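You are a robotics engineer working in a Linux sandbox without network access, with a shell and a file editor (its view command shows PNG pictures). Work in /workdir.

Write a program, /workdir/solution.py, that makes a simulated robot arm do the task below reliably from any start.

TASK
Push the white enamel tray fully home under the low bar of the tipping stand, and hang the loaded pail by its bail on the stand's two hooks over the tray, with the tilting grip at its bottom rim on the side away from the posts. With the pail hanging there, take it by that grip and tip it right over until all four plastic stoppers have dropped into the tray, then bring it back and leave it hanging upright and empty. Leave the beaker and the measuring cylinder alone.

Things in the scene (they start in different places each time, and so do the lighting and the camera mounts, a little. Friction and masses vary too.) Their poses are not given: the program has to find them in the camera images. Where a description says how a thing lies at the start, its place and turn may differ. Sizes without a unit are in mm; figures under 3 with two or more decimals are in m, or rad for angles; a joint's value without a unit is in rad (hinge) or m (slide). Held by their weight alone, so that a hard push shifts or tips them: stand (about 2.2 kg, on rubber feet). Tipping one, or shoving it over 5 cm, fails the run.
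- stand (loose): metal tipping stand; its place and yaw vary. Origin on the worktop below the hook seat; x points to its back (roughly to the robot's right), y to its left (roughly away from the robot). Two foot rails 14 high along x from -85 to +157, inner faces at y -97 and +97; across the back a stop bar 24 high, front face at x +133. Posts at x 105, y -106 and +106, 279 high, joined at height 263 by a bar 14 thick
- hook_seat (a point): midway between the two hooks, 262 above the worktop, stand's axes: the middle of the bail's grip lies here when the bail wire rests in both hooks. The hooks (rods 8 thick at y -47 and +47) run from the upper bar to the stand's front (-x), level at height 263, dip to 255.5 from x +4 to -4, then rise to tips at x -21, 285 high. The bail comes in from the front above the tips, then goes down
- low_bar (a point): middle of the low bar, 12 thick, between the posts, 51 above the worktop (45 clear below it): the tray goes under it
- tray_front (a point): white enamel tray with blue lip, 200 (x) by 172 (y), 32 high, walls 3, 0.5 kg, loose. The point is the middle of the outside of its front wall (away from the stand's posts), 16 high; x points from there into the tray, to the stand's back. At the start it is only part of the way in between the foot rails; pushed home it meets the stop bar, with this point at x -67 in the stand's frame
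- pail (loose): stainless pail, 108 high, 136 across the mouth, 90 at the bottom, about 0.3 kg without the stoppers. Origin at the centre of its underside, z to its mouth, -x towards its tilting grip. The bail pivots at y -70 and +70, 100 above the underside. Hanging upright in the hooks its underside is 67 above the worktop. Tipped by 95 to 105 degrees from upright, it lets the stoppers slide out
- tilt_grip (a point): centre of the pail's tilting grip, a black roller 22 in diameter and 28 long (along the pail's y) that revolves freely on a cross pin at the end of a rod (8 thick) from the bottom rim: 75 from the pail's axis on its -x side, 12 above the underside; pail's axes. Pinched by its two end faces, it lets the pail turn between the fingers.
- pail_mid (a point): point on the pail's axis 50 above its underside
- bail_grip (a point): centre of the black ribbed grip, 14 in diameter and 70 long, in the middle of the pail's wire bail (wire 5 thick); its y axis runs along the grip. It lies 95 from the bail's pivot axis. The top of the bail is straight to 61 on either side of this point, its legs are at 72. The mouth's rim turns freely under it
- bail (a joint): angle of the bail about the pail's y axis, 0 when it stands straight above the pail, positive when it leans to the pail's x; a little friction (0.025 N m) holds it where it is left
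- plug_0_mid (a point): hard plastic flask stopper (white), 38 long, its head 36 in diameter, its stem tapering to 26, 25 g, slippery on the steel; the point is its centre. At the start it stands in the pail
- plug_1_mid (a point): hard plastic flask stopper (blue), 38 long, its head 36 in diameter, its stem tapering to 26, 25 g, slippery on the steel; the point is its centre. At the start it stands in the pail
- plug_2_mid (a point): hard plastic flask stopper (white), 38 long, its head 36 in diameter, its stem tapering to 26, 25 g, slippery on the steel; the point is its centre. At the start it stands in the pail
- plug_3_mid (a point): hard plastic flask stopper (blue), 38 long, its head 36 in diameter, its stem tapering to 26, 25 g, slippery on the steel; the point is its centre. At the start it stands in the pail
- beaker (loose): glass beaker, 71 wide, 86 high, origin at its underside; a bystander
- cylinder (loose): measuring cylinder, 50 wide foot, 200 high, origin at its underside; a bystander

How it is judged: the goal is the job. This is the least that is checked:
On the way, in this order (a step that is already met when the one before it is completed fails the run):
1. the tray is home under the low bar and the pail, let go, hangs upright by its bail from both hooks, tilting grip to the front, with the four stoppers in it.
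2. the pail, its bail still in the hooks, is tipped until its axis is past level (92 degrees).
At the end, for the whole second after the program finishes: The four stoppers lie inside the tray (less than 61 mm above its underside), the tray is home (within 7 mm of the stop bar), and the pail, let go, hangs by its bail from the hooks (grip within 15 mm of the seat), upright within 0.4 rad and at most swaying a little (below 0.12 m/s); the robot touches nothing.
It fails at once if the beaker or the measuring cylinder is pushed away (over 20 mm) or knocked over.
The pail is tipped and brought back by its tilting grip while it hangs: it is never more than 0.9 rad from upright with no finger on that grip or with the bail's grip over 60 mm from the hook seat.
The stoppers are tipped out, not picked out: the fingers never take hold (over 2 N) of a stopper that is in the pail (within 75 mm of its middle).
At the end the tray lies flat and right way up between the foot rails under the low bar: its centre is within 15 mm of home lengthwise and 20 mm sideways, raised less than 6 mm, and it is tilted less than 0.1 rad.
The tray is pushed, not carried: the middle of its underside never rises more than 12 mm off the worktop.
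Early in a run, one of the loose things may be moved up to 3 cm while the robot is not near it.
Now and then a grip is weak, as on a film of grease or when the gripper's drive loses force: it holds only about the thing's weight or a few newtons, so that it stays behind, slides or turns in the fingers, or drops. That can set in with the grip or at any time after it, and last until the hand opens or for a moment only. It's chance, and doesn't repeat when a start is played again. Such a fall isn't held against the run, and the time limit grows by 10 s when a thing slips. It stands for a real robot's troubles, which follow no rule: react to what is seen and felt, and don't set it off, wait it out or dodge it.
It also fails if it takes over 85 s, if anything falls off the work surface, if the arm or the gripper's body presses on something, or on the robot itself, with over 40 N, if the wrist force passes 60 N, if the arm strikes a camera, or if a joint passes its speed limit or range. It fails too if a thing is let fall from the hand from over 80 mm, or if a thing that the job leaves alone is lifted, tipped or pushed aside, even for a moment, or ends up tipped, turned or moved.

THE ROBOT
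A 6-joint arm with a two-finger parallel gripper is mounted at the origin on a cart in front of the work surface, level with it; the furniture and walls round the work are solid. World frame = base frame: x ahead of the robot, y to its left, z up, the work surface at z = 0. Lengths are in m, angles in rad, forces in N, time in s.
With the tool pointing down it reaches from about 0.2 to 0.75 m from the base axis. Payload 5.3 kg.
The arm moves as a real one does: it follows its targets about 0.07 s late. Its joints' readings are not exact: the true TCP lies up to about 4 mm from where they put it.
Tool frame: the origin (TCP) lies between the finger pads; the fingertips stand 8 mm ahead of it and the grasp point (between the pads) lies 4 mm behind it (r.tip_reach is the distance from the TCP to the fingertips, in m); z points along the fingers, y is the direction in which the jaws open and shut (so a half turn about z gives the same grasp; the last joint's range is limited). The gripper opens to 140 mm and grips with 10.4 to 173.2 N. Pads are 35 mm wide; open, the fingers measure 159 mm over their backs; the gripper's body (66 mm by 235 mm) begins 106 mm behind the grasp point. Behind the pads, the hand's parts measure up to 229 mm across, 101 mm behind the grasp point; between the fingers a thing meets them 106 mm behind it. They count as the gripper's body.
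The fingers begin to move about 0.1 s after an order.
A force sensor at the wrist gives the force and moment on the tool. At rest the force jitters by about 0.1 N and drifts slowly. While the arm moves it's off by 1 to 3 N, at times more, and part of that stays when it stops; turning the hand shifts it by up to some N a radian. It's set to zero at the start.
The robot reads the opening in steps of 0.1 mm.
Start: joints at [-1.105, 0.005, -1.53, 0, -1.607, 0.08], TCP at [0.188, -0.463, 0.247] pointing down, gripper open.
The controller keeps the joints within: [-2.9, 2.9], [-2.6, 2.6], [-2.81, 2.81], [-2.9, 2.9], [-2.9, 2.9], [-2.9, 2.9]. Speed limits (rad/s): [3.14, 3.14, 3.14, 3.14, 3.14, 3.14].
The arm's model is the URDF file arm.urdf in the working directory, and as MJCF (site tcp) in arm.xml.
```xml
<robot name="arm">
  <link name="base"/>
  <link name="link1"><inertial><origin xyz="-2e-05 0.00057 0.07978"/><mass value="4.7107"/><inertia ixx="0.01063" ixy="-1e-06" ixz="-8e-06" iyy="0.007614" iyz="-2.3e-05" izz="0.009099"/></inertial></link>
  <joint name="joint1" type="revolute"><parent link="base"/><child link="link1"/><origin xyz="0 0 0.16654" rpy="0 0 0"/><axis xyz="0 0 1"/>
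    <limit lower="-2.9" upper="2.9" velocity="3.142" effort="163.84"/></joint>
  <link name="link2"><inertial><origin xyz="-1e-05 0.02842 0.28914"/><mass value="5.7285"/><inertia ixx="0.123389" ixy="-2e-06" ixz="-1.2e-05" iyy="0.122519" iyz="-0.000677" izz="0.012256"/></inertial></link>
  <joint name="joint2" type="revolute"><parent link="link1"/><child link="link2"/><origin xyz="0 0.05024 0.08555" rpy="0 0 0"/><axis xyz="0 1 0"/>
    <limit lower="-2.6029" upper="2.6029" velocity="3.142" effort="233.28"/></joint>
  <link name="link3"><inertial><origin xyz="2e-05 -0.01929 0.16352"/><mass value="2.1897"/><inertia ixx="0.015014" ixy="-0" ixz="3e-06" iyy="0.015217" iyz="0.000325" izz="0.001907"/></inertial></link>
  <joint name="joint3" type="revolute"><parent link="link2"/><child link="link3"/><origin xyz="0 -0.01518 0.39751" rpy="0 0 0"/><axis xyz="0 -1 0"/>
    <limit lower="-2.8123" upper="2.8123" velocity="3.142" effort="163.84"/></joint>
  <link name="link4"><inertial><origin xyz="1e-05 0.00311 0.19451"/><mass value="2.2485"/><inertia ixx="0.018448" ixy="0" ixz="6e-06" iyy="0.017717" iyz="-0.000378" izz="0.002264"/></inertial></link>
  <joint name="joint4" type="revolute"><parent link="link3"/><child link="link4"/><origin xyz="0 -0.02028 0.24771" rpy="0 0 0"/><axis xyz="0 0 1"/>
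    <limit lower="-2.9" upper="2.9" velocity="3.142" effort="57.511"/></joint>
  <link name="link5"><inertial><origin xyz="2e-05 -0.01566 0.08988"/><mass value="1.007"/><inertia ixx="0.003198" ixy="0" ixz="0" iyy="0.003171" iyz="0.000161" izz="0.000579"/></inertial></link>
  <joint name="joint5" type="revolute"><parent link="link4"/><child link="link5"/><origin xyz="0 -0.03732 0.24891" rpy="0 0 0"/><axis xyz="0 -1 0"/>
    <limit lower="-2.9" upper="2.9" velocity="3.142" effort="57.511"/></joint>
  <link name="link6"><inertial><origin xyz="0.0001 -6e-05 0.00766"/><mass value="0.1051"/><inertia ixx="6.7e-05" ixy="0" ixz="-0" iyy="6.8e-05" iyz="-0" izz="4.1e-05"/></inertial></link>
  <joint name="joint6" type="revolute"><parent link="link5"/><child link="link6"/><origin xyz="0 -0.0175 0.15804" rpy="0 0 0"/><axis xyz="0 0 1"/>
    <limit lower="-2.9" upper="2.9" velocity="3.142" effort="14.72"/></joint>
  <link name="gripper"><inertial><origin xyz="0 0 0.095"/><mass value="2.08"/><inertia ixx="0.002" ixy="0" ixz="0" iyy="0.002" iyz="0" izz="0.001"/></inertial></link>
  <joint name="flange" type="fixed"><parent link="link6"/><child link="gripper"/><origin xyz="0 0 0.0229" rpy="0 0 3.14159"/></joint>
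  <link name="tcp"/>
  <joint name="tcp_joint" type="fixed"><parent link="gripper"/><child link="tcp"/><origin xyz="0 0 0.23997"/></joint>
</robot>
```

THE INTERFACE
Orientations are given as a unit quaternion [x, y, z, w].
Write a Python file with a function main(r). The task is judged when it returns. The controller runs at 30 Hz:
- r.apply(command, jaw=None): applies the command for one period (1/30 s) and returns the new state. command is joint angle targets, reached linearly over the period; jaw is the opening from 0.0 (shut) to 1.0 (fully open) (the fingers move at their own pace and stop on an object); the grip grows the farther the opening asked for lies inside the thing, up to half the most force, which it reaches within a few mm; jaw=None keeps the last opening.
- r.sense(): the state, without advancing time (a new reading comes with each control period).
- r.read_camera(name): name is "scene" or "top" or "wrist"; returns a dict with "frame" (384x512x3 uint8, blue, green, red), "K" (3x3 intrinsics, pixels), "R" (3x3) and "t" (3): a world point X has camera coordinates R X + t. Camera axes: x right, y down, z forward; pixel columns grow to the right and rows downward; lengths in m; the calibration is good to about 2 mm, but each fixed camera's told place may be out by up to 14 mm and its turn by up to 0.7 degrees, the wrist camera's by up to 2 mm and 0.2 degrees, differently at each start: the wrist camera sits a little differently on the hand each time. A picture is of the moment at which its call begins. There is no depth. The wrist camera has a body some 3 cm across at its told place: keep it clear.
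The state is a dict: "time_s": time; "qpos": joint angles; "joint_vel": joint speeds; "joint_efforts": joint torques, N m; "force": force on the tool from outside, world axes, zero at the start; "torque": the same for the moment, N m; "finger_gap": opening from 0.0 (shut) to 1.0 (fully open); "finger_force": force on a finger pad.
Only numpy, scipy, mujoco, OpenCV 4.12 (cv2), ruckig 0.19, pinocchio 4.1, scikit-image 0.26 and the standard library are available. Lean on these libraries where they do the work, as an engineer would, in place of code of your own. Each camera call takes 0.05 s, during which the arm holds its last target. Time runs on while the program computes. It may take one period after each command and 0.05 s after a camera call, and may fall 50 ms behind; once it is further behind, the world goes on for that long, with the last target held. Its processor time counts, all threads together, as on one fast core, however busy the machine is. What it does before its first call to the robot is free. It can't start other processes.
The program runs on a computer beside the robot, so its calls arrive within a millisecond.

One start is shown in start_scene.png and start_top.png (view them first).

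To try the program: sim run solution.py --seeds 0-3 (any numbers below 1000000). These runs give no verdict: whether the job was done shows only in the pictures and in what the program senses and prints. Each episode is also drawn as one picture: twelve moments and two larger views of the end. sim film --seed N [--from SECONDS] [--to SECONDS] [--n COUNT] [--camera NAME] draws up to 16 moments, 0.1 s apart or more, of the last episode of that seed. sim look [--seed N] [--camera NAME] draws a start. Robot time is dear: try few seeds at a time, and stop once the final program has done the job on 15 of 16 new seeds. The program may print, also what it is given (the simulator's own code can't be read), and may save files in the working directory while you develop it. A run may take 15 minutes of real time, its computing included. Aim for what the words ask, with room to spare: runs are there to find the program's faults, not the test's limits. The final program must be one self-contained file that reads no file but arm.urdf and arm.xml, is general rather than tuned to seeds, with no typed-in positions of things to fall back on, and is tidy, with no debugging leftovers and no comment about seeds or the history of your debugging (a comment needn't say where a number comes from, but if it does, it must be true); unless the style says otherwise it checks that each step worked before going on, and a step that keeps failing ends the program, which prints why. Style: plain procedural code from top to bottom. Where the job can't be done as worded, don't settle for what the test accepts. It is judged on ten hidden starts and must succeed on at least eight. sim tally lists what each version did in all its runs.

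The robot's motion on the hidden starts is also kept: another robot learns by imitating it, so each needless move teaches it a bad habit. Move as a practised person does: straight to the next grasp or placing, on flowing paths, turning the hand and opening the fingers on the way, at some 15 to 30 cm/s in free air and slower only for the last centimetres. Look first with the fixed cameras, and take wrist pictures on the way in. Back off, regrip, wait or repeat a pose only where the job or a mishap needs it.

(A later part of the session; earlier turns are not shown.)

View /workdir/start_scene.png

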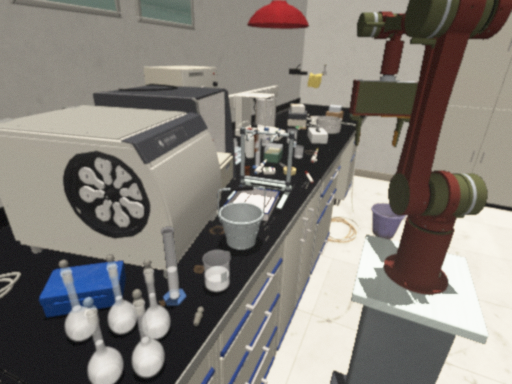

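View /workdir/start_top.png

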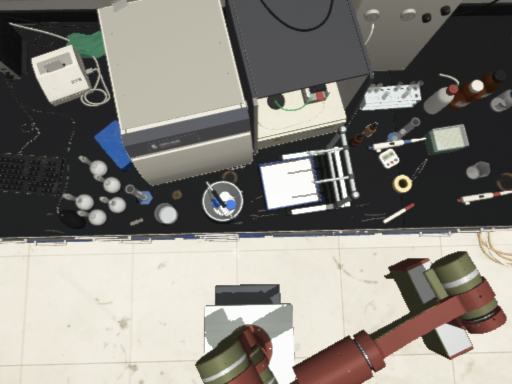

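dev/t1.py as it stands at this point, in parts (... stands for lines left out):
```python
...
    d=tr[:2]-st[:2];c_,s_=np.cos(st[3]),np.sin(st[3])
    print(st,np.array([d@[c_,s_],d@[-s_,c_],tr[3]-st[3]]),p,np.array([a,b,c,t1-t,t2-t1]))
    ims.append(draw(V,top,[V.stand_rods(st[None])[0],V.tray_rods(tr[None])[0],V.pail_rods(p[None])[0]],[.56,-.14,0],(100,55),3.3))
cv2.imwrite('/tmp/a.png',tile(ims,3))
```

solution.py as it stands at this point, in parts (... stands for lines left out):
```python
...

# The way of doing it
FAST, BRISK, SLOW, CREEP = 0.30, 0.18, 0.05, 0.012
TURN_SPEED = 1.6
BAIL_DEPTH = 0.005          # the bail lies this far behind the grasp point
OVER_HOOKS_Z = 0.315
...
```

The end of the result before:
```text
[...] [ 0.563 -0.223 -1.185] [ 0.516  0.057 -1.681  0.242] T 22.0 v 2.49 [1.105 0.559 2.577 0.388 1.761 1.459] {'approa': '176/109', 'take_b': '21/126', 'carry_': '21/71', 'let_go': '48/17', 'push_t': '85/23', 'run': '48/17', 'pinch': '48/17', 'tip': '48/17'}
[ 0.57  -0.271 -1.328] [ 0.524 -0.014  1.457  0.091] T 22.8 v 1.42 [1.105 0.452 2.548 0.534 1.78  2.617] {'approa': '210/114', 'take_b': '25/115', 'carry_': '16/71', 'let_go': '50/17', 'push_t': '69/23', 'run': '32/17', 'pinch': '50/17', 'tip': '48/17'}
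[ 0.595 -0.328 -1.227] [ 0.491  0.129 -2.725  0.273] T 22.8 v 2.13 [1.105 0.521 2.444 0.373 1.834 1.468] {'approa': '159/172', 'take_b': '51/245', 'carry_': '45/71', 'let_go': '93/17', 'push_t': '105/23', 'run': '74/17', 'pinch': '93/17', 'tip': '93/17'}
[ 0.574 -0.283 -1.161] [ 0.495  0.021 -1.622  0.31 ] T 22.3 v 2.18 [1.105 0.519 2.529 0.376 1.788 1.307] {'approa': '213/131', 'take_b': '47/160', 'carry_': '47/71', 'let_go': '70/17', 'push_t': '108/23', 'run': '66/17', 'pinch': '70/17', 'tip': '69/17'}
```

```bash
cd /workdir; sed -i 's/^TURN_SPEED = 1.6/TURN_SPEED = 1.4/' solution.py; sim run dev/rec.py --seeds 1
cat > dev/show.py <<'E'
from common import *
import sys
np.set_printoptions(precision=2,suppress=True,linewidth=200)
def load(tag=''): return pickle.load(open(sorted(glob.glob('/workdir/data/run_*%s.pkl'%tag))[-1],'rb'))
if __name__=='__main__':
    o=load(sys.argv[1] if len(sys.argv)>1 else '');ims=[]
    for c in o['pics']:
        im=c['frame'].copy();cv2.putText(im,'%d %s %.1f'%(len(ims),c['where'],c['s']['time_s']),(5,375),0,.6,(0,255,255));ims.append(im)
    cv2.imwrite('/tmp/a.png',tile(ims,4))
E
cd dev; python3 show.py
```

View /tmp/a.png

```text
seed 1: ran (23.0 s, 0.12 s of it while the program computed)
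  peaks (forces smoothed over 0.04 s; joint_speed as a share of its limit): {'wrist_N': 14.22, 'joint_speed': 0.7}
  printed:
    pail [ 0.523  -0.0436  0.102  -0.3913 -0.3691  0.    ] True
    stand [ 0.5829 -0.2847  0.0033 -1.1753] True
    hanging [0.0016 0.     0.1669] [-1.1828 -0.0162 -0.0754] 0.69722444
    roller True
    rec 19444189799
seed 1 drawn, picture: /workdir/pics/film_26_1.png
1 run
```

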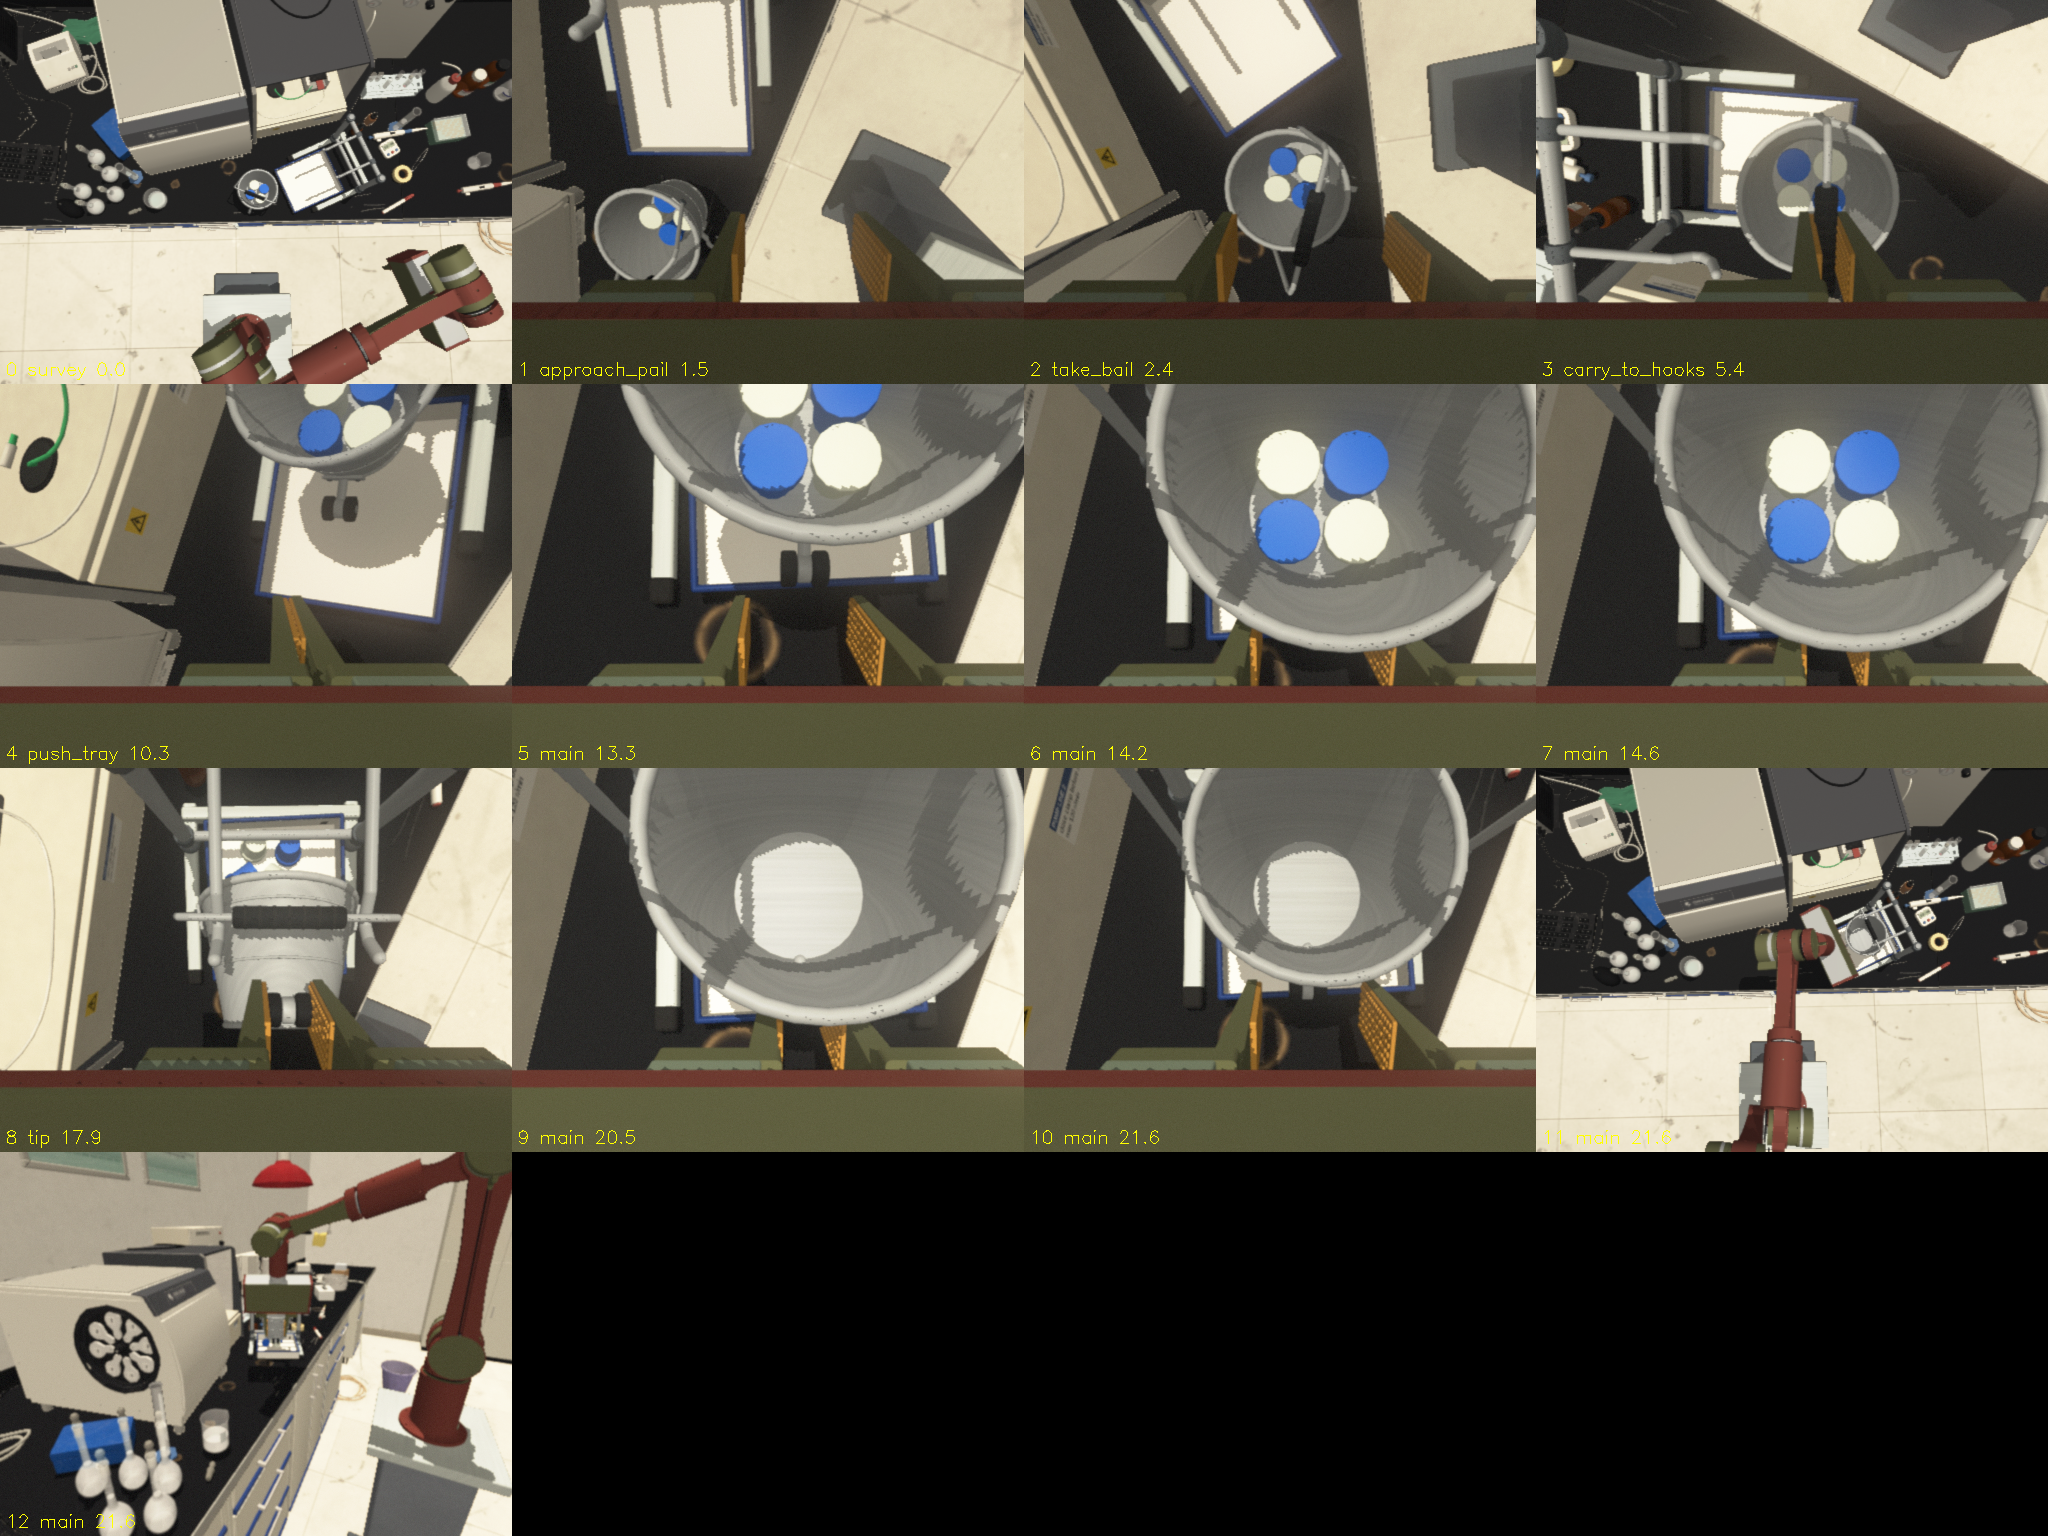

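View /workdir/pics/film_26_1.png

```bash
cd /workdir/dev; cat > log.py <<'E'
import sys,os
from show import *
os.chdir('/workdir');sys.path.insert(0,'/workdir')
import solution as S,mujoco
from types import SimpleNamespace as NS
m=mujoco.MjModel.from_xml_path('arm.xml');A=NS(model=m,data=mujoco.MjData(m))
def gp(q): p,R=S.forward(A,q);return p+R@S.GRASP_POINT
if __name__=='__main__':
    o=load(sys.argv[1]);t0,t1,k=float(sys.argv[2]),float(sys.argv[3]),int(sys.argv[4])
    L=o['log']
    for i in range(1,len(L),k):
        l=L[i]
        if t0<=l['time_s']<=t1:
            p=gp(l['qpos']);v=np.linalg.norm(p-gp(L[i-1]['qpos']))/(l['time_s']-L[i-1]['time_s'])
            print('%.2f'%l['time_s'],(p*1000).round(1),'err',((gp(l['q'])-p)*1000).round(1),'v %.2f'%v,'F',l['force'].round(1),'gap %.1f ff %.0f'%(l['finger_gap']*140,l['finger_force']),l['where'][:22])
E
python3 log.py 19444189799 0 23 3
```

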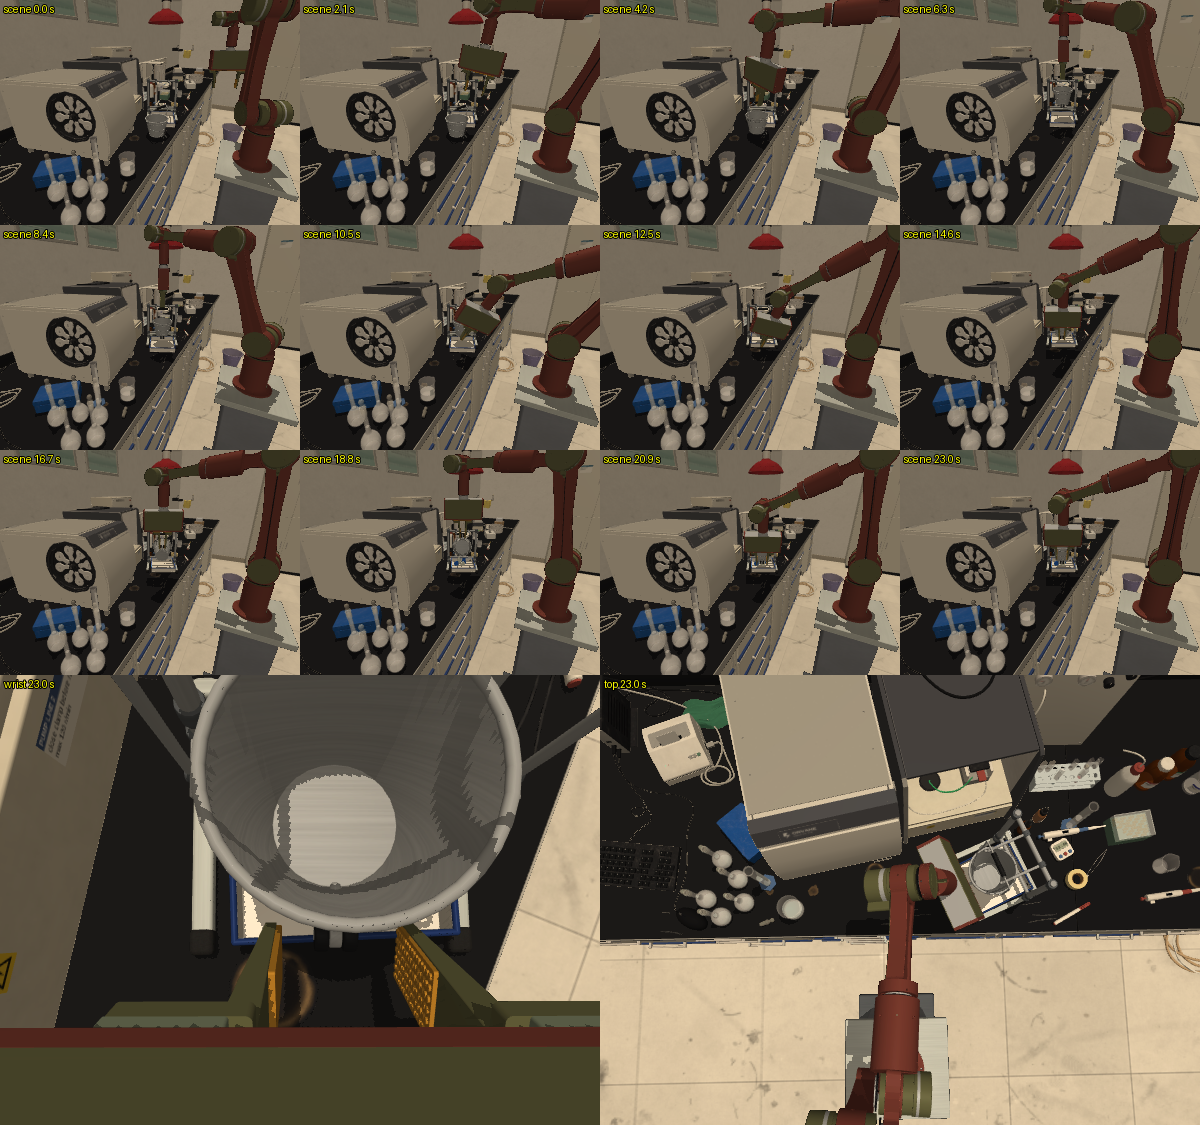

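```text
0.23 [ 188.1 -463.   250. ] err [0.2 0.3 0. ] v 0.00 F [ 0.  -0.1 -0.1] gap 140.0 ff 0 approach_pail/run/step
0.33 [ 188.4 -462.9  250. ] err [2.8 4.  0.4] v 0.01 F [-1.2 -0.7  0. ] gap 129.9 ff 0 approach_pail/run/step
0.43 [ 192.3 -459.1  250.4] err [ 7.3 11.5  1.3] v 0.08 F [-1.4 -3.1 -0.2] gap 102.7 ff 0 approach_pail/run/step
0.53 [ 203.  -443.9  251.7] err [10.7 15.5  2. ] v 0.23 F [-2.4 -0.   0.3] gap 76.5 ff 0 approach_pail/run/step
0.63 [ 219.4 -422.2  254.1] err [11.6 17.2  2.1] v 0.29 F [-0.9 -0.2 -1.3] gap 70.8 ff 0 approach_pail/run/step
0.73 [ 237.5 -398.1  256.9] err [11.4 17.3  1.8] v 0.30 F [-0.5  0.6 -1.9] gap 70.1 ff 0 approach_pail/run/step
0.83 [ 255.5 -374.   259.6] err [11.1 17.2  1.7] v 0.30 F [-0.8 -0.2  0.1] gap 70.0 ff 0 approach_pail/run/step
0.93 [ 273.5 -349.9  262.2] err [11.  17.1  1.6] v 0.30 F [-0.9  0.  -0.6] gap 70.0 ff 0 approach_pail/run/step
1.03 [ 291.4 -325.9  264.8] err [10.8 17.1  1.6] v 0.30 F [-0.8 -0.8  1. ] gap 70.0 ff 0 approach_pail/run/step
1.13 [ 309.3 -301.8  267.3] err [10.7 17.1  1.6] v 0.30 F [-1.1  0.2 -0.5] gap 70.0 ff 0 approach_pail/run/step
1.23 [ 327.2 -277.8  269.9] err [10.6 17.   1.6] v 0.30 F [-0.5  0.4 -0.2] gap 70.0 ff 0 approach_pail/run/step
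1.33 [ 344.9 -253.6  272.5] err [10.7 16.9  1.5] v 0.30 F [ 0.8 -0.2  0.4] gap 70.0 ff 0 approach_pail/run/step
1.43 [ 361.7 -228.9  275.1] err [11.1 15.6  1.5] v 0.30 F [ 2.3  1.3 -1.2] gap 70.0 ff 0 approach_pail/run/step
1.58 [ 379.3 -199.4  277.2] err [7.2 4.6 1.3] v 0.19 F [-1.   0.2 -0.5] gap 70.0 ff 0 take_bail/run/step
1.68 [ 387.5 -189.5  277.8] err [8.4 7.6 1.6] v 0.15 F [-0.6 -0.4 -0.8] gap 73.4 ff 0 take_bail/run/step
1.78 [ 397.  -177.5  279. ] err [ 7.1  8.  -0.2] v 0.15 F [-1.1 -1.5  0.7] gap 91.9 ff 0 take_bail/run/step
1.88 [ 407.6 -161.   278.1] err [ 7.8  9.1 -1.1] v 0.22 F [-1.2 -0.9  1.3] gap 95.5 ff 0 take_bail/run/step
1.98 [ 420.5 -140.1  276. ] err [10.  12.  -1.5] v 0.26 F [-1.6 -1.7  0.3] gap 95.9 ff 0 take_bail/run/step
2.08 [ 435.7 -115.7  273.5] err [10.8 12.8 -1.6] v 0.30 F [ 0.2  0.7 -0.1] gap 95.9 ff 0 take_bail/run/step
2.18 [451.4 -90.5 270.8] err [11.2 12.7 -1.6] v 0.30 F [-0.1  0.8 -0.5] gap 95.9 ff 0 take_bail/run/step
2.28 [466.5 -66.1 270.5] err [10.5 10.8 -3.7] v 0.28 F [1.1 1.7 3.5] gap 95.9 ff 0 take_bail/run/step
2.43 [478.8 -42.2 264.7] err [7.8 2.2 0.5] v 0.14 F [-2.  -3.2 -0.7] gap 95.9 ff 0 take_bail/run/step
2.53 [483.4 -33.9 263.1] err [ 8.   0.7 -0.1] v 0.10 F [-0.9  2.3  0.5] gap 92.5 ff 0 take_bail/run/step
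2.63 [487.7 -30.2 260.7] err [ 5.8 -2.4 -4.2] v 0.05 F [-2.   1.2  0.2] gap 84.8 ff 0 take_bail/run/step
2.73 [493.5 -30.8 256. ] err [  2.5  -2.5 -11.6] v 0.10 F [-1.4 -0.2  2.8] gap 83.9 ff 0 take_bail/run/step
2.83 [497.3 -32.8 241.5] err [  2.   -1.7 -13.3] v 0.17 F [-1.  -0.2  1. ] gap 83.8 ff 0 take_bail/run/step
2.93 [500.6 -34.2 223.9] err [  2.2  -1.4 -12. ] v 0.18 F [-1.8 -0.1  0.5] gap 83.8 ff 0 take_bail/run/step
3.03 [503.6 -35.4 208. ] err [ 1.8 -1.1 -8.8] v 0.15 F [-0.6 -0.2 -1.1] gap 83.8 ff 0 take_bail/run/step
3.13 [505.7 -36.6 196.7] err [ 1.1 -0.4 -4.5] v 0.10 F [-1.5 -0.1 -0.8] gap 83.8 ff 0 take_bail/run/step
3.23 [506.8 -37.  191.5] err [ 0.4 -0.2 -1.1] v 0.03 F [-0.9  0.1 -1.4] gap 83.8 ff 0 take_bail/run/step
3.33 [507.2 -36.9 190.6] err [-0.  -0.2 -0.3] v 0.00 F [-1.5 -0.  -0.1] gap 83.8 ff 0 take_bail/pinch/step
3.43 [507.3 -36.9 190.6] err [-0.1 -0.2 -0.3] v 0.00 F [-1.6 -0.   0.1] gap 80.3 ff 0 take_bail/pinch/step
3.53 [507.3 -37.  190.7] err [-0.1 -0.2 -0.3] v 0.00 F [-1.6  0.1  0.1] gap 56.1 ff 0 take_bail/pinch/step
3.63 [507.3 -37.  190.6] err [-0.1 -0.2 -0.3] v 0.00 F [-1.9  0.3  0.1] gap 26.8 ff 0 take_bail/pinch/step
3.73 [507.4 -37.  190.7] err [-0.1 -0.2 -0.3] v 0.00 F [-1.9  0.   0.2] gap 13.0 ff 87 take_bail/pinch/step
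3.83 [507.3 -37.  190.7] err [-0.1 -0.2 -0.1] v 0.00 F [-1.8  0.1  0.1] gap 12.8 ff 87 carry_to_hooks/run/ste
3.93 [507.3 -37.  190.7] err [-0.1 -0.2  2.7] v 0.00 F [-1.9  0.2  0.2] gap 12.8 ff 87 carry_to_hooks/run/ste
4.03 [506.8 -37.  191.9] err [ 0.4 -0.1 10. ] v 0.04 F [-1.3  0.5 -7.4] gap 12.8 ff 87 carry_to_hooks/run/ste
4.13 [505.8 -37.3 201.6] err [ 1.4  0.2 13.8] v 0.12 F [-1.7  0.1 -5.9] gap 12.8 ff 87 carry_to_hooks/run/ste
4.23 [506.6 -37.5 216.9] err [ 0.6  0.4 13.3] v 0.16 F [-1.  -0.5 -4.9] gap 12.8 ff 87 carry_to_hooks/run/ste
4.33 [507.4 -37.7 232.2] err [-0.   0.2 10.2] v 0.15 F [-1.6 -0.4 -3. ] gap 12.8 ff 87 carry_to_hooks/run/ste
4.43 [508.  -37.8 244.6] err [ 0.  -2.3  5.2] v 0.11 F [-1.4  0.9 -3.7] gap 12.8 ff 87 carry_to_hooks/run/ste
4.53 [509.3 -41.2 253.6] err [ 0.6 -5.9  0.2] v 0.09 F [-1.6  1.9 -2.9] gap 12.8 ff 87 carry_to_hooks/run/ste
4.63 [511.4 -50.9 257.9] err [ 1.7 -8.3  0.1] v 0.13 F [-0.8  1.6 -4.7] gap 12.8 ff 87 carry_to_hooks/run/ste
4.73 [514.9 -65.7 262.7] err [  2.8 -10.7   1.3] v 0.17 F [-1.7  1.4 -4. ] gap 12.8 ff 87 carry_to_hooks/run/ste
4.83 [519.9 -84.4 269.2] err [  3.3 -13.    2.1] v 0.22 F [-2.   1.3 -4.6] gap 12.8 ff 87 carry_to_hooks/run/ste
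4.93 [ 525.8 -106.4  276.9] err [  3.5 -13.8   2.3] v 0.25 F [-2.4  0.4 -4.5] gap 12.8 ff 87 carry_to_hooks/run/ste
5.03 [ 531.9 -129.4  285. ] err [  3.5 -13.6   2.3] v 0.25 F [-2.5 -0.2 -3.5] gap 12.8 ff 87 carry_to_hooks/run/ste
5.13 [ 537.9 -152.1  292.8] err [  3.2 -12.5   2. ] v 0.24 F [-1.1 -0.1 -3.9] gap 12.8 ff 87 carry_to_hooks/run/ste
5.23 [ 543.3 -172.8  299.9] err [ 2.7 -9.9  1.2] v 0.21 F [-1.2  0.6 -4.5] gap 12.8 ff 87 carry_to_hooks/run/ste
5.33 [ 547.5 -189.4  305.5] err [ 1.9 -6.6  0.3] v 0.16 F [-2.4 -1.5 -4. ] gap 12.8 ff 87 carry_to_hooks/run/ste
5.48 [ 550.6 -201.7  309.3] err [ 1.1 -2.6 -0.7] v 0.04 F [-2.7  1.5 -4.7] gap 12.8 ff 87 carry_to_hooks/run/ste
5.58 [ 552.3 -206.3  310.7] err [ 1.  -3.1 -0.8] v 0.05 F [-2.1  0.5 -4.3] gap 12.8 ff 87 carry_to_hooks/run/ste
5.68 [ 554.1 -211.5  311.1] err [ 1.4 -3.9 -0.8] v 0.06 F [-2.5  1.2 -4.7] gap 12.8 ff 87 carry_to_hooks/run/ste
5.78 [ 556.8 -218.4  311.2] err [ 2.2 -5.9 -0.5] v 0.08 F [-2.5  1.6 -5. ] gap 12.8 ff 87 carry_to_hooks/run/ste
5.88 [ 560.8 -228.3  311.3] err [ 2.6 -6.9 -0.2] v 0.12 F [-2.7  1.2 -4.7] gap 12.8 ff 87 carry_to_hooks/run/ste
5.98 [ 565.2 -239.7  311.6] err [ 2.6 -6.6  0.1] v 0.12 F [-3.6 -0.1 -4.8] gap 12.8 ff 87 carry_to_hooks/run/ste
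6.08 [ 569.5 -251.1  311.9] err [ 2.6 -6.4  0.2] v 0.12 F [-1.6  0.2 -4. ] gap 12.8 ff 87 carry_to_hooks/run/ste
6.18 [ 573.9 -262.3  312.3] err [ 2.6 -6.1  0.2] v 0.12 F [-2.3  0.5 -4.2] gap 12.8 ff 87 carry_to_hooks/run/ste
6.28 [ 578.  -272.7  312.7] err [ 2.  -4.6  0.2] v 0.11 F [-2.  -0.1 -4.6] gap 12.8 ff 87 carry_to_hooks/run/ste
6.38 [ 580.9 -280.4  312.8] err [ 1.2 -2.3  0.1] v 0.07 F [-2.3 -0.4 -4.4] gap 12.8 ff 87 carry_to_hooks/run/ste
6.48 [ 582.4 -284.3  312.2] err [ 0.5 -0.2 -1.2] v 0.03 F [-0.9 -0.8 -4.2] gap 12.8 ff 87 carry_to_hooks/run/ste
6.58 [ 582.  -284.8  311.3] err [ 0.9  0.1 -5.1] v 0.01 F [-1.5  0.1 -0.3] gap 12.8 ff 87 carry_to_hooks/run/ste
6.68 [ 582.3 -284.9  303.8] err [ 0.6  0.2 -4.6] v 0.10 F [-3.  -0.3 -3.4] gap 12.8 ff 87 carry_to_hooks/run/ste
6.78 [ 582.8 -284.9  293.1] err [ 0.1  0.3 -1.8] v 0.10 F [-2.9  0.5 -5.5] gap 12.8 ff 87 carry_to_hooks/run/ste
6.88 [ 582.8 -284.5  284.8] err [ 0.1 -0.1 -1.3] v 0.08 F [-2.   0.6 -5. ] gap 12.8 ff 87 carry_to_hooks/run/ste
6.98 [ 582.8 -284.5  278.4] err [ 0.1 -0.2 -1.2] v 0.06 F [-2.3  0.4 -4.9] gap 12.8 ff 87 carry_to_hooks/run/ste
7.08 [ 582.7 -284.5  274.1] err [ 0.2 -0.2 -0.6] v 0.04 F [-2.5  0.4 -4.7] gap 12.8 ff 87 carry_to_hooks/run/ste
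7.18 [ 582.8 -284.5  271.9] err [ 0.1 -0.2 -0.5] v 0.02 F [-2.8  0.5 -4.9] gap 12.8 ff 87 carry_to_hooks/run/ste
7.28 [ 582.9 -284.5  270.6] err [ 0.  -0.1 -1.2] v 0.02 F [-2.3  0.1 -4.2] gap 12.8 ff 87 carry_to_hooks/run/ste
7.38 [ 582.9 -284.6  268.6] err [-0.  -0.1 -1.7] v 0.02 F [-2.5  0.2 -4. ] gap 12.8 ff 87 carry_to_hooks/run/ste
7.48 [ 582.9 -284.6  266. ] err [-0.  -0.1 -1.6] v 0.03 F [-2.4  0.6 -4.1] gap 12.8 ff 87 carry_to_hooks/run/ste
7.58 [ 582.9 -284.6  263.4] err [-0.  -0.1 -1.6] v 0.03 F [-2.5  0.4 -4.2] gap 12.8 ff 87 carry_to_hooks/run/ste
7.68 [ 582.9 -284.6  260.8] err [ 0.  -0.1 -1.4] v 0.03 F [-2.1 -0.1 -4.1] gap 12.8 ff 87 carry_to_hooks/run/ste
7.78 [ 583.  -284.6  259.8] err [-0.1 -0.  -1.1] v 0.00 F [-3.5  0.6  2.9] gap 12.8 ff 87 let_go/step
7.88 [ 583.1 -284.7  259.7] err [-0.2  0.  -0.9] v 0.00 F [-2.1  0.2  0.2] gap 23.1 ff 0 let_go/step
7.98 [ 583.1 -284.7  259.6] err [-0.2  0.  -0.6] v 0.00 F [-2.1  0.2  0.1] gap 45.1 ff 0 push_tray/run/step
8.08 [ 583.1 -284.7  259.6] err [-0.2  0.   2.2] v 0.00 F [-2.   0.3  0.4] gap 49.4 ff 0 push_tray/run/step
8.18 [ 583.6 -284.8  263. ] err [-0.7  0.2  7.2] v 0.07 F [-1.8  0.2 -2.8] gap 49.9 ff 0 push_tray/run/step
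8.28 [ 583.  -284.6  276.5] err [-0.1 -0.   6.3] v 0.15 F [-3.3  1.   0.5] gap 49.9 ff 0 push_tray/run/step
8.38 [ 583.3 -284.8  291.3] err [-0.4  0.1  4.4] v 0.14 F [-2.5  0.6  1. ] gap 50.1 ff 0 push_tray/run/step
8.48 [ 583.4 -284.8  303.6] err [-0.6  0.5  1.2] v 0.11 F [-1.7  0.7  0.8] gap 50.1 ff 0 push_tray/run/step
8.58 [ 582.6 -283.6  309.5] err [-1.1  2.3 -2. ] v 0.04 F [-2.9  0.1  3.4] gap 50.1 ff 0 push_tray/run/step
8.68 [ 580.  -279.5  307.6] err [-1.4  5.  -1.5] v 0.09 F [-3.1 -0.5 -0.4] gap 50.1 ff 0 push_tray/run/step
8.78 [ 576.  -271.3  303.6] err [-1.6  7.1 -0.1] v 0.11 F [-0.8 -1.1 -0.5] gap 50.1 ff 0 push_tray/run/step
8.88 [ 571.6 -260.2  300.1] err [-2.1  7.7  0.3] v 0.13 F [-1.5 -0.9 -0.3] gap 50.1 ff 0 push_tray/run/step
8.98 [ 566.8 -248.2  297.3] err [-2.2  7.4  0.2] v 0.13 F [-1.4 -0.3  0. ] gap 50.1 ff 0 push_tray/run/step
9.08 [ 562.  -236.4  294.5] err [-2.2  7.2 -0. ] v 0.13 F [-0.8 -0.3  0. ] gap 49.9 ff 0 push_tray/run/step
9.18 [ 557.  -224.7  291.7] err [-2.2  7.2 -0.2] v 0.13 F [-0.8  0.7  0.6] gap 49.9 ff 0 push_tray/run/step
9.28 [ 552.1 -213.   288.9] err [-2.1  7.3 -0.4] v 0.13 F [-0.3  0.6  0.8] gap 46.5 ff 0 push_tray/run/step
9.38 [ 547.2 -201.5  286.2] err [-2.1  7.4 -0.6] v 0.13 F [-2.   0.3  0.1] gap 22.3 ff 0 push_tray/run/step
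9.48 [ 542.2 -190.   283.4] err [-2.   7.6 -0.9] v 0.13 F [-0.9  1.9 -0.5] gap 3.1 ff 0 push_tray/run/step
9.58 [ 537.  -181.6  281.8] err [-1.7 10.9 -2.2] v 0.10 F [-1.2  1.   2. ] gap 0.4 ff 0 push_tray/run/step
9.68 [ 532.5 -169.3  279.2] err [-1.8  9.6 -2.6] v 0.15 F [-0.4  0.5  0.7] gap 0.4 ff 0 push_tray/run/step
9.78 [ 528.6 -157.2  276. ] err [-1.5  6.  -4. ] v 0.12 F [-1.5  0.3  2. ] gap 0.4 ff 0 push_tray/run/step
9.88 [ 525.9 -148.9  269.5] err [-1.2  3.6 -9.2] v 0.12 F [-1.2  0.2  2.7] gap 0.4 ff 0 push_tray/run/step
9.98 [ 524.1 -143.5  254.7] err [ -1.2   2.4 -15.2] v 0.19 F [-0.7  1.   2.2] gap 0.4 ff 0 push_tray/run/step
10.08 [ 522.6 -139.7  230.9] err [ -1.4   2.9 -19.3] v 0.27 F [0.9 0.2 1.8] gap 0.4 ff 0 push_tray/run/step
10.18 [ 520.5 -135.2  201.5] err [ -1.2   2.9 -19.5] v 0.31 F [-0.6  1.1  2.1] gap 0.4 ff 0 push_tray/run/step
10.28 [ 518.5 -130.4  171.4] err [ -1.1   2.7 -19. ] v 0.30 F [ 0.6 -0.5  1.1] gap 0.4 ff 0 push_tray/run/step
10.43 [ 515.7 -125.1  137.8] err [ -0.2   1.8 -15. ] v 0.13 F [-0.2  0.1  6.1] gap 0.4 ff 0 push_tray/run/step
10.53 [ 516.2 -121.5  115.1] err [ -2.6   2.8 -21.9] v 0.27 F [-0.6 -0.2  1.1] gap 0.4 ff 0 push_tray/run/step
10.63 [ 514.5 -116.6   86.7] err [ -2.7   2.1 -21.1] v 0.29 F [-0.5  0.3 -1. ] gap 0.4 ff 0 push_tray/run/step
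10.73 [ 512.6 -112.4   61.2] err [ -2.1   1.  -15.6] v 0.24 F [-1.5  0.5 -2. ] gap 0.4 ff 0 push_tray/run/step
10.83 [ 511.4 -109.7   44.5] err [-1.4 -0.2 -8.9] v 0.14 F [-1.8  1.6 -1.5] gap 0.4 ff 0 push_tray/run/step
10.93 [ 511.2 -108.7   37.5] err [-1.3 -1.1 -4.2] v 0.04 F [-1.   0.7 -0.7] gap 0.4 ff 0 push_tray/run/step
11.03 [ 511.1 -109.5   35.2] err [-0.2 -2.7 -2. ] v 0.03 F [-0.5  0.4  2. ] gap 0.4 ff 0 push_tray/run/step
11.13 [ 510.3 -111.9   31.3] err [ 2.8 -5.7  2. ] v 0.05 F [-2.8  1.7 -1.4] gap 0.4 ff 0 push_tray/run/step
11.23 [ 514.3 -119.4   32.3] err [ 2.3 -6.3  1. ] v 0.09 F [-1.1  1.2  0.7] gap 0.4 ff 0 push_tray/run/step
11.33 [ 518.2 -128.6   32.7] err [ 2.2 -6.3  0.5] v 0.10 F [-2.1  8.2  1.5] gap 0.4 ff 2 push_tray/run/step
11.43 [ 522.1 -137.6   32.6] err [ 2.2 -6.5  0.6] v 0.10 F [-2.6  3.3  0.8] gap 0.4 ff 2 push_tray/run/step
11.53 [ 526.  -146.8   32.6] err [ 2.1 -6.5  0.6] v 0.10 F [-2.   3.   1.6] gap 0.4 ff 2 push_tray/run/step
11.63 [ 529.9 -156.    32.6] err [ 2.1 -6.6  0.7] v 0.10 F [-2.7  3.6  1.6] gap 0.4 ff 2 push_tray/run/step
11.73 [ 533.8 -165.2   32.6] err [ 2.  -6.6  0.7] v 0.10 F [-1.7  3.4  1.4] gap 0.4 ff 2 push_tray/run/step
11.83 [ 537.6 -174.3   32.5] err [ 2.  -6.7  0.8] v 0.10 F [-1.8  3.5  2.3] gap 0.4 ff 2 push_tray/run/step
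11.93 [ 541.3 -183.3   32.4] err [ 1.6 -5.8  0.8] v 0.09 F [-1.   2.8  1.6] gap 0.4 ff 2 push_tray/run/step
12.03 [ 544.1 -190.7   32.5] err [ 1.1 -3.7  0.8] v 0.07 F [-0.3  2.2  0.4] gap 0.4 ff 1 push_tray/run/step
12.13 [ 545.7 -195.2   32.6] err [ 0.5 -1.5  0.7] v 0.04 F [-0.7  2.2 -0.7] gap 0.4 ff 1 push_tray/run/step
12.23 [ 546.1 -196.8   32.6] err [ 0.3 -0.6  0.6] v 0.01 F [-1.2  2.9 -0.6] gap 0.4 ff 1 push_tray/run/step
12.33 [ 546.3 -197.6   32.7] err [ 0.6 -0.7  0.5] v 0.01 F [-1.1  2.4 -1. ] gap 0.4 ff 1 push_tray/run/step
12.43 [ 546.7 -199.1   33.1] err [ 0.6 -0.4  0.2] v 0.02 F [-1.4  2.2 -0.6] gap 0.4 ff 1 push_tray/run/step
12.53 [ 547.2 -200.7   33.4] err [ 0.6  0.1 -0.1] v 0.02 F [-1.4  2.5 -0.6] gap 0.4 ff 1 push_tray/run/step
12.63 [ 547.6 -202.2   33.5] err [ 0.6  0.5 -0.3] v 0.01 F [-1.4  5.5 -0.5] gap 0.4 ff 3 push_tray/run/step
12.73 [ 548.1 -202.3   33.3] err [0.3 0.3 0.1] v 0.00 F [-3.2  6.8  1.4] gap 0.4 ff 3 run/step
12.83 [ 548.9 -201.3   34.2] err [-1.   0.4  1.5] v 0.03 F [ 2.2 12.8  1.8] gap 10.5 ff 5 run/step
12.93 [ 546.8 -199.3   36.8] err [-0.1  1.4  5.2] v 0.05 F [-0.9  2.  -1. ] gap 37.6 ff 1 run/step
13.03 [ 545.  -198.6   45. ] err [-0.1  4.9  5.7] v 0.10 F [-1.2  0.   1.1] gap 59.9 ff 0 run/step
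13.13 [ 544.3 -195.3   54.4] err [-0.9  5.2  4. ] v 0.10 F [0.6 2.  2.3] gap 63.4 ff 0 run/step
13.23 [ 543.7 -192.    61.1] err [-1.1  3.9  1.4] v 0.06 F [2.1 1.8 1.6] gap 63.9 ff 0 run/step
13.38 [ 542.5 -190.    63.2] err [-0.1  2.1  0.1] v 0.02 F [0.  1.  0.3] gap 64.0 ff 0 run/step
13.48 [ 542.  -189.8   63.1] err [1.1 0.6 0.7] v 0.00 F [-0.5  0.4  0.3] gap 64.0 ff 0 run/step
13.58 [ 543.5 -190.2   64.1] err [ 1.3 -3.1  1.3] v 0.03 F [-0.9  1.8 -0. ] gap 64.0 ff 0 run/step
13.68 [ 546.6 -194.4   66.6] err [ 1.2 -5.7  1.4] v 0.07 F [ 0.   1.3 -0.1] gap 64.0 ff 0 run/step
13.78 [ 550.2 -202.7   70. ] err [ 1.1 -5.5  1. ] v 0.11 F [-0.3  0.6  0.4] gap 64.0 ff 0 run/step
13.88 [ 553.7 -212.    73.6] err [ 0.8 -3.6  0.3] v 0.10 F [ 0.5 -0.5  0.8] gap 64.0 ff 0 run/step
13.98 [ 556.2 -218.4   75.6] err [ 0.5 -2.2  0.2] v 0.06 F [0.1 0.4 1.1] gap 64.0 ff 0 run/step
14.08 [ 557.5 -222.2   76.7] err [ 0.1 -0.5 -0.1] v 0.03 F [0.4 0.2 0.8] gap 64.0 ff 0 run/step
14.18 [ 557.8 -223.4   77. ] err [-0.1  0.4 -0.2] v 0.01 F [0.4 0.4 0.8] gap 64.0 ff 0 run/step
14.33 [ 557.7 -223.3   76.8] err [ 0.   0.3 -0.1] v 0.00 F [-0.1  0.6  0.5] gap 64.0 ff 0 pinch/step
14.43 [ 557.7 -223.2   76.8] err [ 0.   0.2 -0. ] v 0.00 F [-0.2  0.8  0.2] gap 45.4 ff 0 pinch/step
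14.53 [ 557.6 -223.2   76.7] err [0.2 0.2 0.1] v 0.00 F [-1.3  1.1 -0.8] gap 27.6 ff 87 pinch/step
14.68 [ 557.6 -223.2   76.7] err [0.2 0.2 0. ] v 0.00 F [-1.4  0.8 -0.4] gap 27.6 ff 87 tip/run/step
14.78 [ 557.6 -223.    76.7] err [-0.1  0.6  0.5] v 0.00 F [-1.  -0.6  1.2] gap 27.6 ff 87 tip/run/step
14.88 [ 556.7 -221.8   77.1] err [-0.   1.5  1.8] v 0.02 F [-1.   0.3 -0.4] gap 27.6 ff 87 tip/run/step
14.98 [ 555.3 -218.7   79. ] err [-0.3  2.5  3.5] v 0.05 F [-0.9 -0.2 -0.7] gap 27.6 ff 87 tip/run/step
15.08 [ 553.4 -214.1   82.7] err [-0.5  3.   4.9] v 0.07 F [-1.  -0.2 -0.6] gap 27.6 ff 87 tip/run/step
15.18 [ 551.3 -208.7   87.7] err [-0.5  2.7  5.8] v 0.08 F [-1.4  0.1 -1.4] gap 27.6 ff 87 tip/run/step
15.28 [ 549.2 -203.7   93.2] err [-0.4  2.5  6.6] v 0.08 F [-1.6  0.8 -1.2] gap 27.6 ff 87 tip/run/step
15.38 [ 547.2 -199.1   99.1] err [-0.2  2.3  7.3] v 0.08 F [-0.7 -0.5 -1.4] gap 27.6 ff 87 tip/run/step
15.48 [ 545.6 -195.   106.5] err [-0.2  2.1  6.8] v 0.09 F [-1.6 -0.3 -1. ] gap 27.6 ff 87 tip/run/step
15.58 [ 544.4 -191.4  114.5] err [-0.3  1.9  6. ] v 0.09 F [-2.1 -0.2 -1.8] gap 27.6 ff 87 tip/run/step
15.68 [ 543.2 -188.2  122.6] err [-0.4  1.7  5.3] v 0.09 F [-1.9  0.6 -2. ] gap 27.6 ff 87 tip/run/step
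15.78 [ 542.2 -185.4  130.5] err [-0.4  1.4  5. ] v 0.08 F [-1.7  0.2 -2.3] gap 27.6 ff 87 tip/run/step
15.88 [ 541.3 -183.1  138.5] err [-0.3  1.1  4.8] v 0.08 F [-1.9  0.1 -1.5] gap 27.6 ff 87 tip/run/step
15.98 [ 540.7 -181.3  146.5] err [-0.3  0.8  4.7] v 0.08 F [-1.8 -0.2 -1.5] gap 27.6 ff 87 tip/run/step
16.08 [ 540.1 -180.   154.5] err [-0.2  0.5  4.7] v 0.08 F [-2.  -0.6 -2.2] gap 27.6 ff 87 tip/run/step
16.18 [ 539.8 -179.3  162.6] err [-0.   0.2  4.7] v 0.08 F [-2.5  0.7 -1.6] gap 27.6 ff 87 tip/run/step
16.28 [ 539.8 -179.   170.7] err [ 0.  -0.1  4.7] v 0.08 F [-1.5  0.5 -2.1] gap 27.6 ff 87 tip/run/step
16.38 [ 539.9 -179.3  178.8] err [ 0.2 -0.4  4.7] v 0.08 F [-1.4  0.3 -1.8] gap 27.6 ff 87 tip/run/step
16.48 [ 540.2 -180.1  186.9] err [ 0.3 -0.8  4.6] v 0.08 F [-2.1 -0.  -2.4] gap 27.6 ff 87 tip/run/step
16.58 [ 540.8 -181.5  195.4] err [ 0.4 -1.   4. ] v 0.09 F [-1.7  0.2 -2.4] gap 27.6 ff 87 tip/run/step
16.68 [ 541.7 -183.4  204.4] err [ 0.4 -1.3  2.8] v 0.09 F [-1.3  0.2 -1.7] gap 27.6 ff 87 tip/run/step
16.78 [ 542.7 -185.7  213.8] err [ 0.4 -1.6  1. ] v 0.10 F [-2.1  0.5 -1.5] gap 27.6 ff 87 tip/run/step
16.88 [ 544.  -188.6  221.6] err [ 0.5 -1.8  0.5] v 0.08 F [-1.2  0.2 -1.8] gap 27.6 ff 87 tip/run/step
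16.98 [ 545.2 -191.9  227.7] err [ 0.7 -2.2  1.4] v 0.07 F [-1.8  0.2 -1.5] gap 27.6 ff 87 tip/run/step
17.08 [ 546.6 -195.6  233.6] err [ 0.9 -2.5  2.4] v 0.07 F [-1.4  0.2 -2.7] gap 27.6 ff 87 tip/run/step
17.18 [ 548.3 -199.9  239.5] err [ 1.  -2.7  3. ] v 0.08 F [-1.   0.9 -2.8] gap 27.6 ff 87 tip/run/step
17.28 [ 550.2 -204.5  245.3] err [ 1.2 -2.9  3.3] v 0.08 F [-0.8  0.  -2.7] gap 27.6 ff 87 tip/run/step
17.38 [ 552.3 -209.6  251.1] err [ 1.3 -3.2  3.3] v 0.08 F [-1.3  0.3 -3.4] gap 27.6 ff 87 tip/run/step
17.48 [ 554.5 -215.   256.6] err [ 1.4 -3.4  3.1] v 0.08 F [-0.7  0.6 -2.8] gap 27.6 ff 87 tip/run/step
17.58 [ 556.8 -220.6  261.6] err [ 1.3 -3.1  2.5] v 0.08 F [-1.   0.6 -2.1] gap 27.6 ff 87 tip/run/step
17.68 [ 558.8 -225.7  265.6] err [ 0.8 -2.   1.5] v 0.06 F [-1.3  0.3 -1.6] gap 27.6 ff 87 tip/run/step
17.78 [ 560.2 -228.9  267.9] err [ 0.2 -0.8  0.5] v 0.03 F [-0.4  0.3 -1.8] gap 27.6 ff 87 tip/run/step
17.88 [ 560.8 -230.1  268.6] err [-0.1  0.   0.1] v 0.01 F [-0.1  0.5 -1.6] gap 27.6 ff 87 tip/run/step
18.03 [ 560.8 -230.1  268.6] err [-0.1  0.   0. ] v 0.00 F [-0.2  0.7 -2. ] gap 27.6 ff 87 tip/pause/step
18.13 [ 560.8 -230.1  268.7] err [-0.1  0.   0. ] v 0.00 F [-0.3  0.9 -2. ] gap 27.6 ff 87 tip/pause/step
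18.23 [ 560.8 -230.1  268.6] err [-0.1 -0.   0. ] v 0.00 F [-0.2  0.8 -2.1] gap 27.6 ff 87 tip/pause/step
18.33 [ 560.7 -230.1  268.6] err [-0.1  0.   0.1] v 0.00 F [-0.2  0.7 -2.2] gap 27.6 ff 87 tip/pause/step
18.43 [ 560.7 -230.1  268.7] err [-0.1  0.   0. ] v 0.00 F [-0.3  0.7 -2.2] gap 27.6 ff 87 tip/pause/step
18.53 [ 560.7 -230.1  268.7] err [-0.1  0.   0. ] v 0.00 F [-0.2  0.8 -2. ] gap 27.6 ff 87 tip/pause/step
18.63 [ 560.8 -230.1  268.6] err [-0.2  0.1 -0. ] v 0.00 F [-0.1  0.9 -2.1] gap 27.6 ff 87 tip/run/step
18.73 [ 560.7 -230.1  268.6] err [-0.9  2.  -1.3] v 0.00 F [-0.1  0.6 -2.1] gap 27.6 ff 87 tip/run/step
18.83 [ 558.6 -228.2  265.8] err [-1.   5.6 -2.5] v 0.08 F [ 2.  -1.1 -0.9] gap 27.6 ff 87 tip/run/step
18.93 [ 554.7 -221.1  258.8] err [-0.6  7.  -3. ] v 0.12 F [-0.  -1.7 -1. ] gap 27.6 ff 87 tip/run/step
19.03 [ 551.  -211.1  249.8] err [-0.8  6.4 -4.7] v 0.15 F [-1.3 -0.2 -0.7] gap 27.6 ff 87 tip/run/step
19.13 [ 547.3 -201.1  238.6] err [-0.4  4.8 -5.5] v 0.16 F [-1.3 -1.  -1.3] gap 27.6 ff 87 tip/run/step
19.23 [ 544.2 -192.5  226.1] err [-0.1  3.  -6.1] v 0.16 F [-0.2 -0.7 -1. ] gap 27.6 ff 87 tip/run/step
19.33 [ 541.7 -185.7  212.6] err [ 0.3  1.3 -6.5] v 0.15 F [-1.  -0.2 -0.7] gap 27.6 ff 87 tip/run/step
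19.43 [ 539.8 -181.3  198.5] err [ 0.7  0.4 -6.9] v 0.15 F [-0.5  0.1 -0.7] gap 27.6 ff 87 tip/run/step
19.53 [ 538.7 -178.5  183.8] err [ 1.1 -0.7 -7.2] v 0.15 F [-0.3 -0.4 -0.9] gap 27.6 ff 87 tip/run/step
19.63 [ 538.3 -177.5  169.2] err [ 1.6 -1.9 -7.6] v 0.14 F [-0.6  0.  -0.9] gap 27.6 ff 87 tip/run/step
19.73 [ 538.9 -178.3  156.2] err [ 1.8 -3.  -9.4] v 0.13 F [-0.6 -0.1 -0.6] gap 27.6 ff 87 tip/run/step
19.83 [ 540.4 -181.1  143.8] err [  1.8  -3.9 -11.6] v 0.13 F [ 0.3 -0.   0.2] gap 27.6 ff 87 tip/run/step
19.93 [ 542.4 -185.6  130.3] err [  2.   -4.8 -11.9] v 0.15 F [-0.5 -0.1 -0.5] gap 27.6 ff 87 tip/run/step
20.03 [ 544.9 -191.7  116.9] err [  2.4  -5.7 -11.4] v 0.15 F [-0.8  0.3 -0.2] gap 27.6 ff 87 tip/run/step
20.13 [ 548.  -199.4  104.3] err [  2.7  -6.4 -10.6] v 0.15 F [-0.8  0.9  0.4] gap 27.6 ff 87 tip/run/step
20.23 [ 551.4 -208.3   93.2] err [ 2.7 -5.9 -8.8] v 0.14 F [ 0.5  1.8 -0.2] gap 27.6 ff 87 tip/run/step
20.33 [ 554.4 -216.3   85.5] err [ 2.2 -3.8 -6.4] v 0.10 F [ 0.5  0.4 -0.6] gap 27.6 ff 87 tip/run/step
20.43 [ 556.4 -221.3   81.3] err [ 1.2 -1.4 -4.3] v 0.05 F [ 0.7  0.9 -0.7] gap 27.6 ff 87 tip/run/step
20.53 [ 557.4 -223.1   79.4] err [ 0.4  0.1 -2.6] v 0.02 F [-0.2  0.4  0.9] gap 27.6 ff 87 tip/run/step
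20.68 [ 557.5 -223.    78. ] err [ 0.2 -0.  -1.2] v 0.01 F [-1.  -0.1  1.3] gap 27.6 ff 87 let_go/step
20.78 [ 557.9 -222.8   77.4] err [-0.1 -0.2 -0.7] v 0.00 F [-0.1  0.3  0.9] gap 46.0 ff 0 let_go/step
20.88 [ 557.8 -222.7   77.1] err [-0.2 -0.   0.3] v 0.00 F [-0.4  0.2  0.2] gap 61.7 ff 0 run/step
20.98 [ 558.1 -222.1   77.2] err [-1.1  0.7  4.5] v 0.01 F [-0.1  0.1  0.7] gap 63.7 ff 0 run/step
21.08 [ 555.7 -220.1   78.8] err [-0.   2.  12.5] v 0.07 F [ 0.4 -0.1 -1.3] gap 64.0 ff 0 run/step
21.18 [ 551.9 -217.6   89.1] err [ 2.1  3.7 14.6] v 0.14 F [-1.   0.7 -2. ] gap 64.0 ff 0 run/step
21.28 [ 551.8 -214.   104.5] err [ 0.6  3.9 10.5] v 0.16 F [0.5 0.7 0.4] gap 64.0 ff 0 run/step
21.38 [ 551.6 -209.9  116.6] err [-0.2  2.1  5.2] v 0.11 F [-0.2  0.7  1.7] gap 64.0 ff 0 run/step
21.48 [ 551.5 -207.9  122.7] err [-0.3  0.7  1. ] v 0.04 F [-0.3  1.1  1.3] gap 64.0 ff 0 run/step
```

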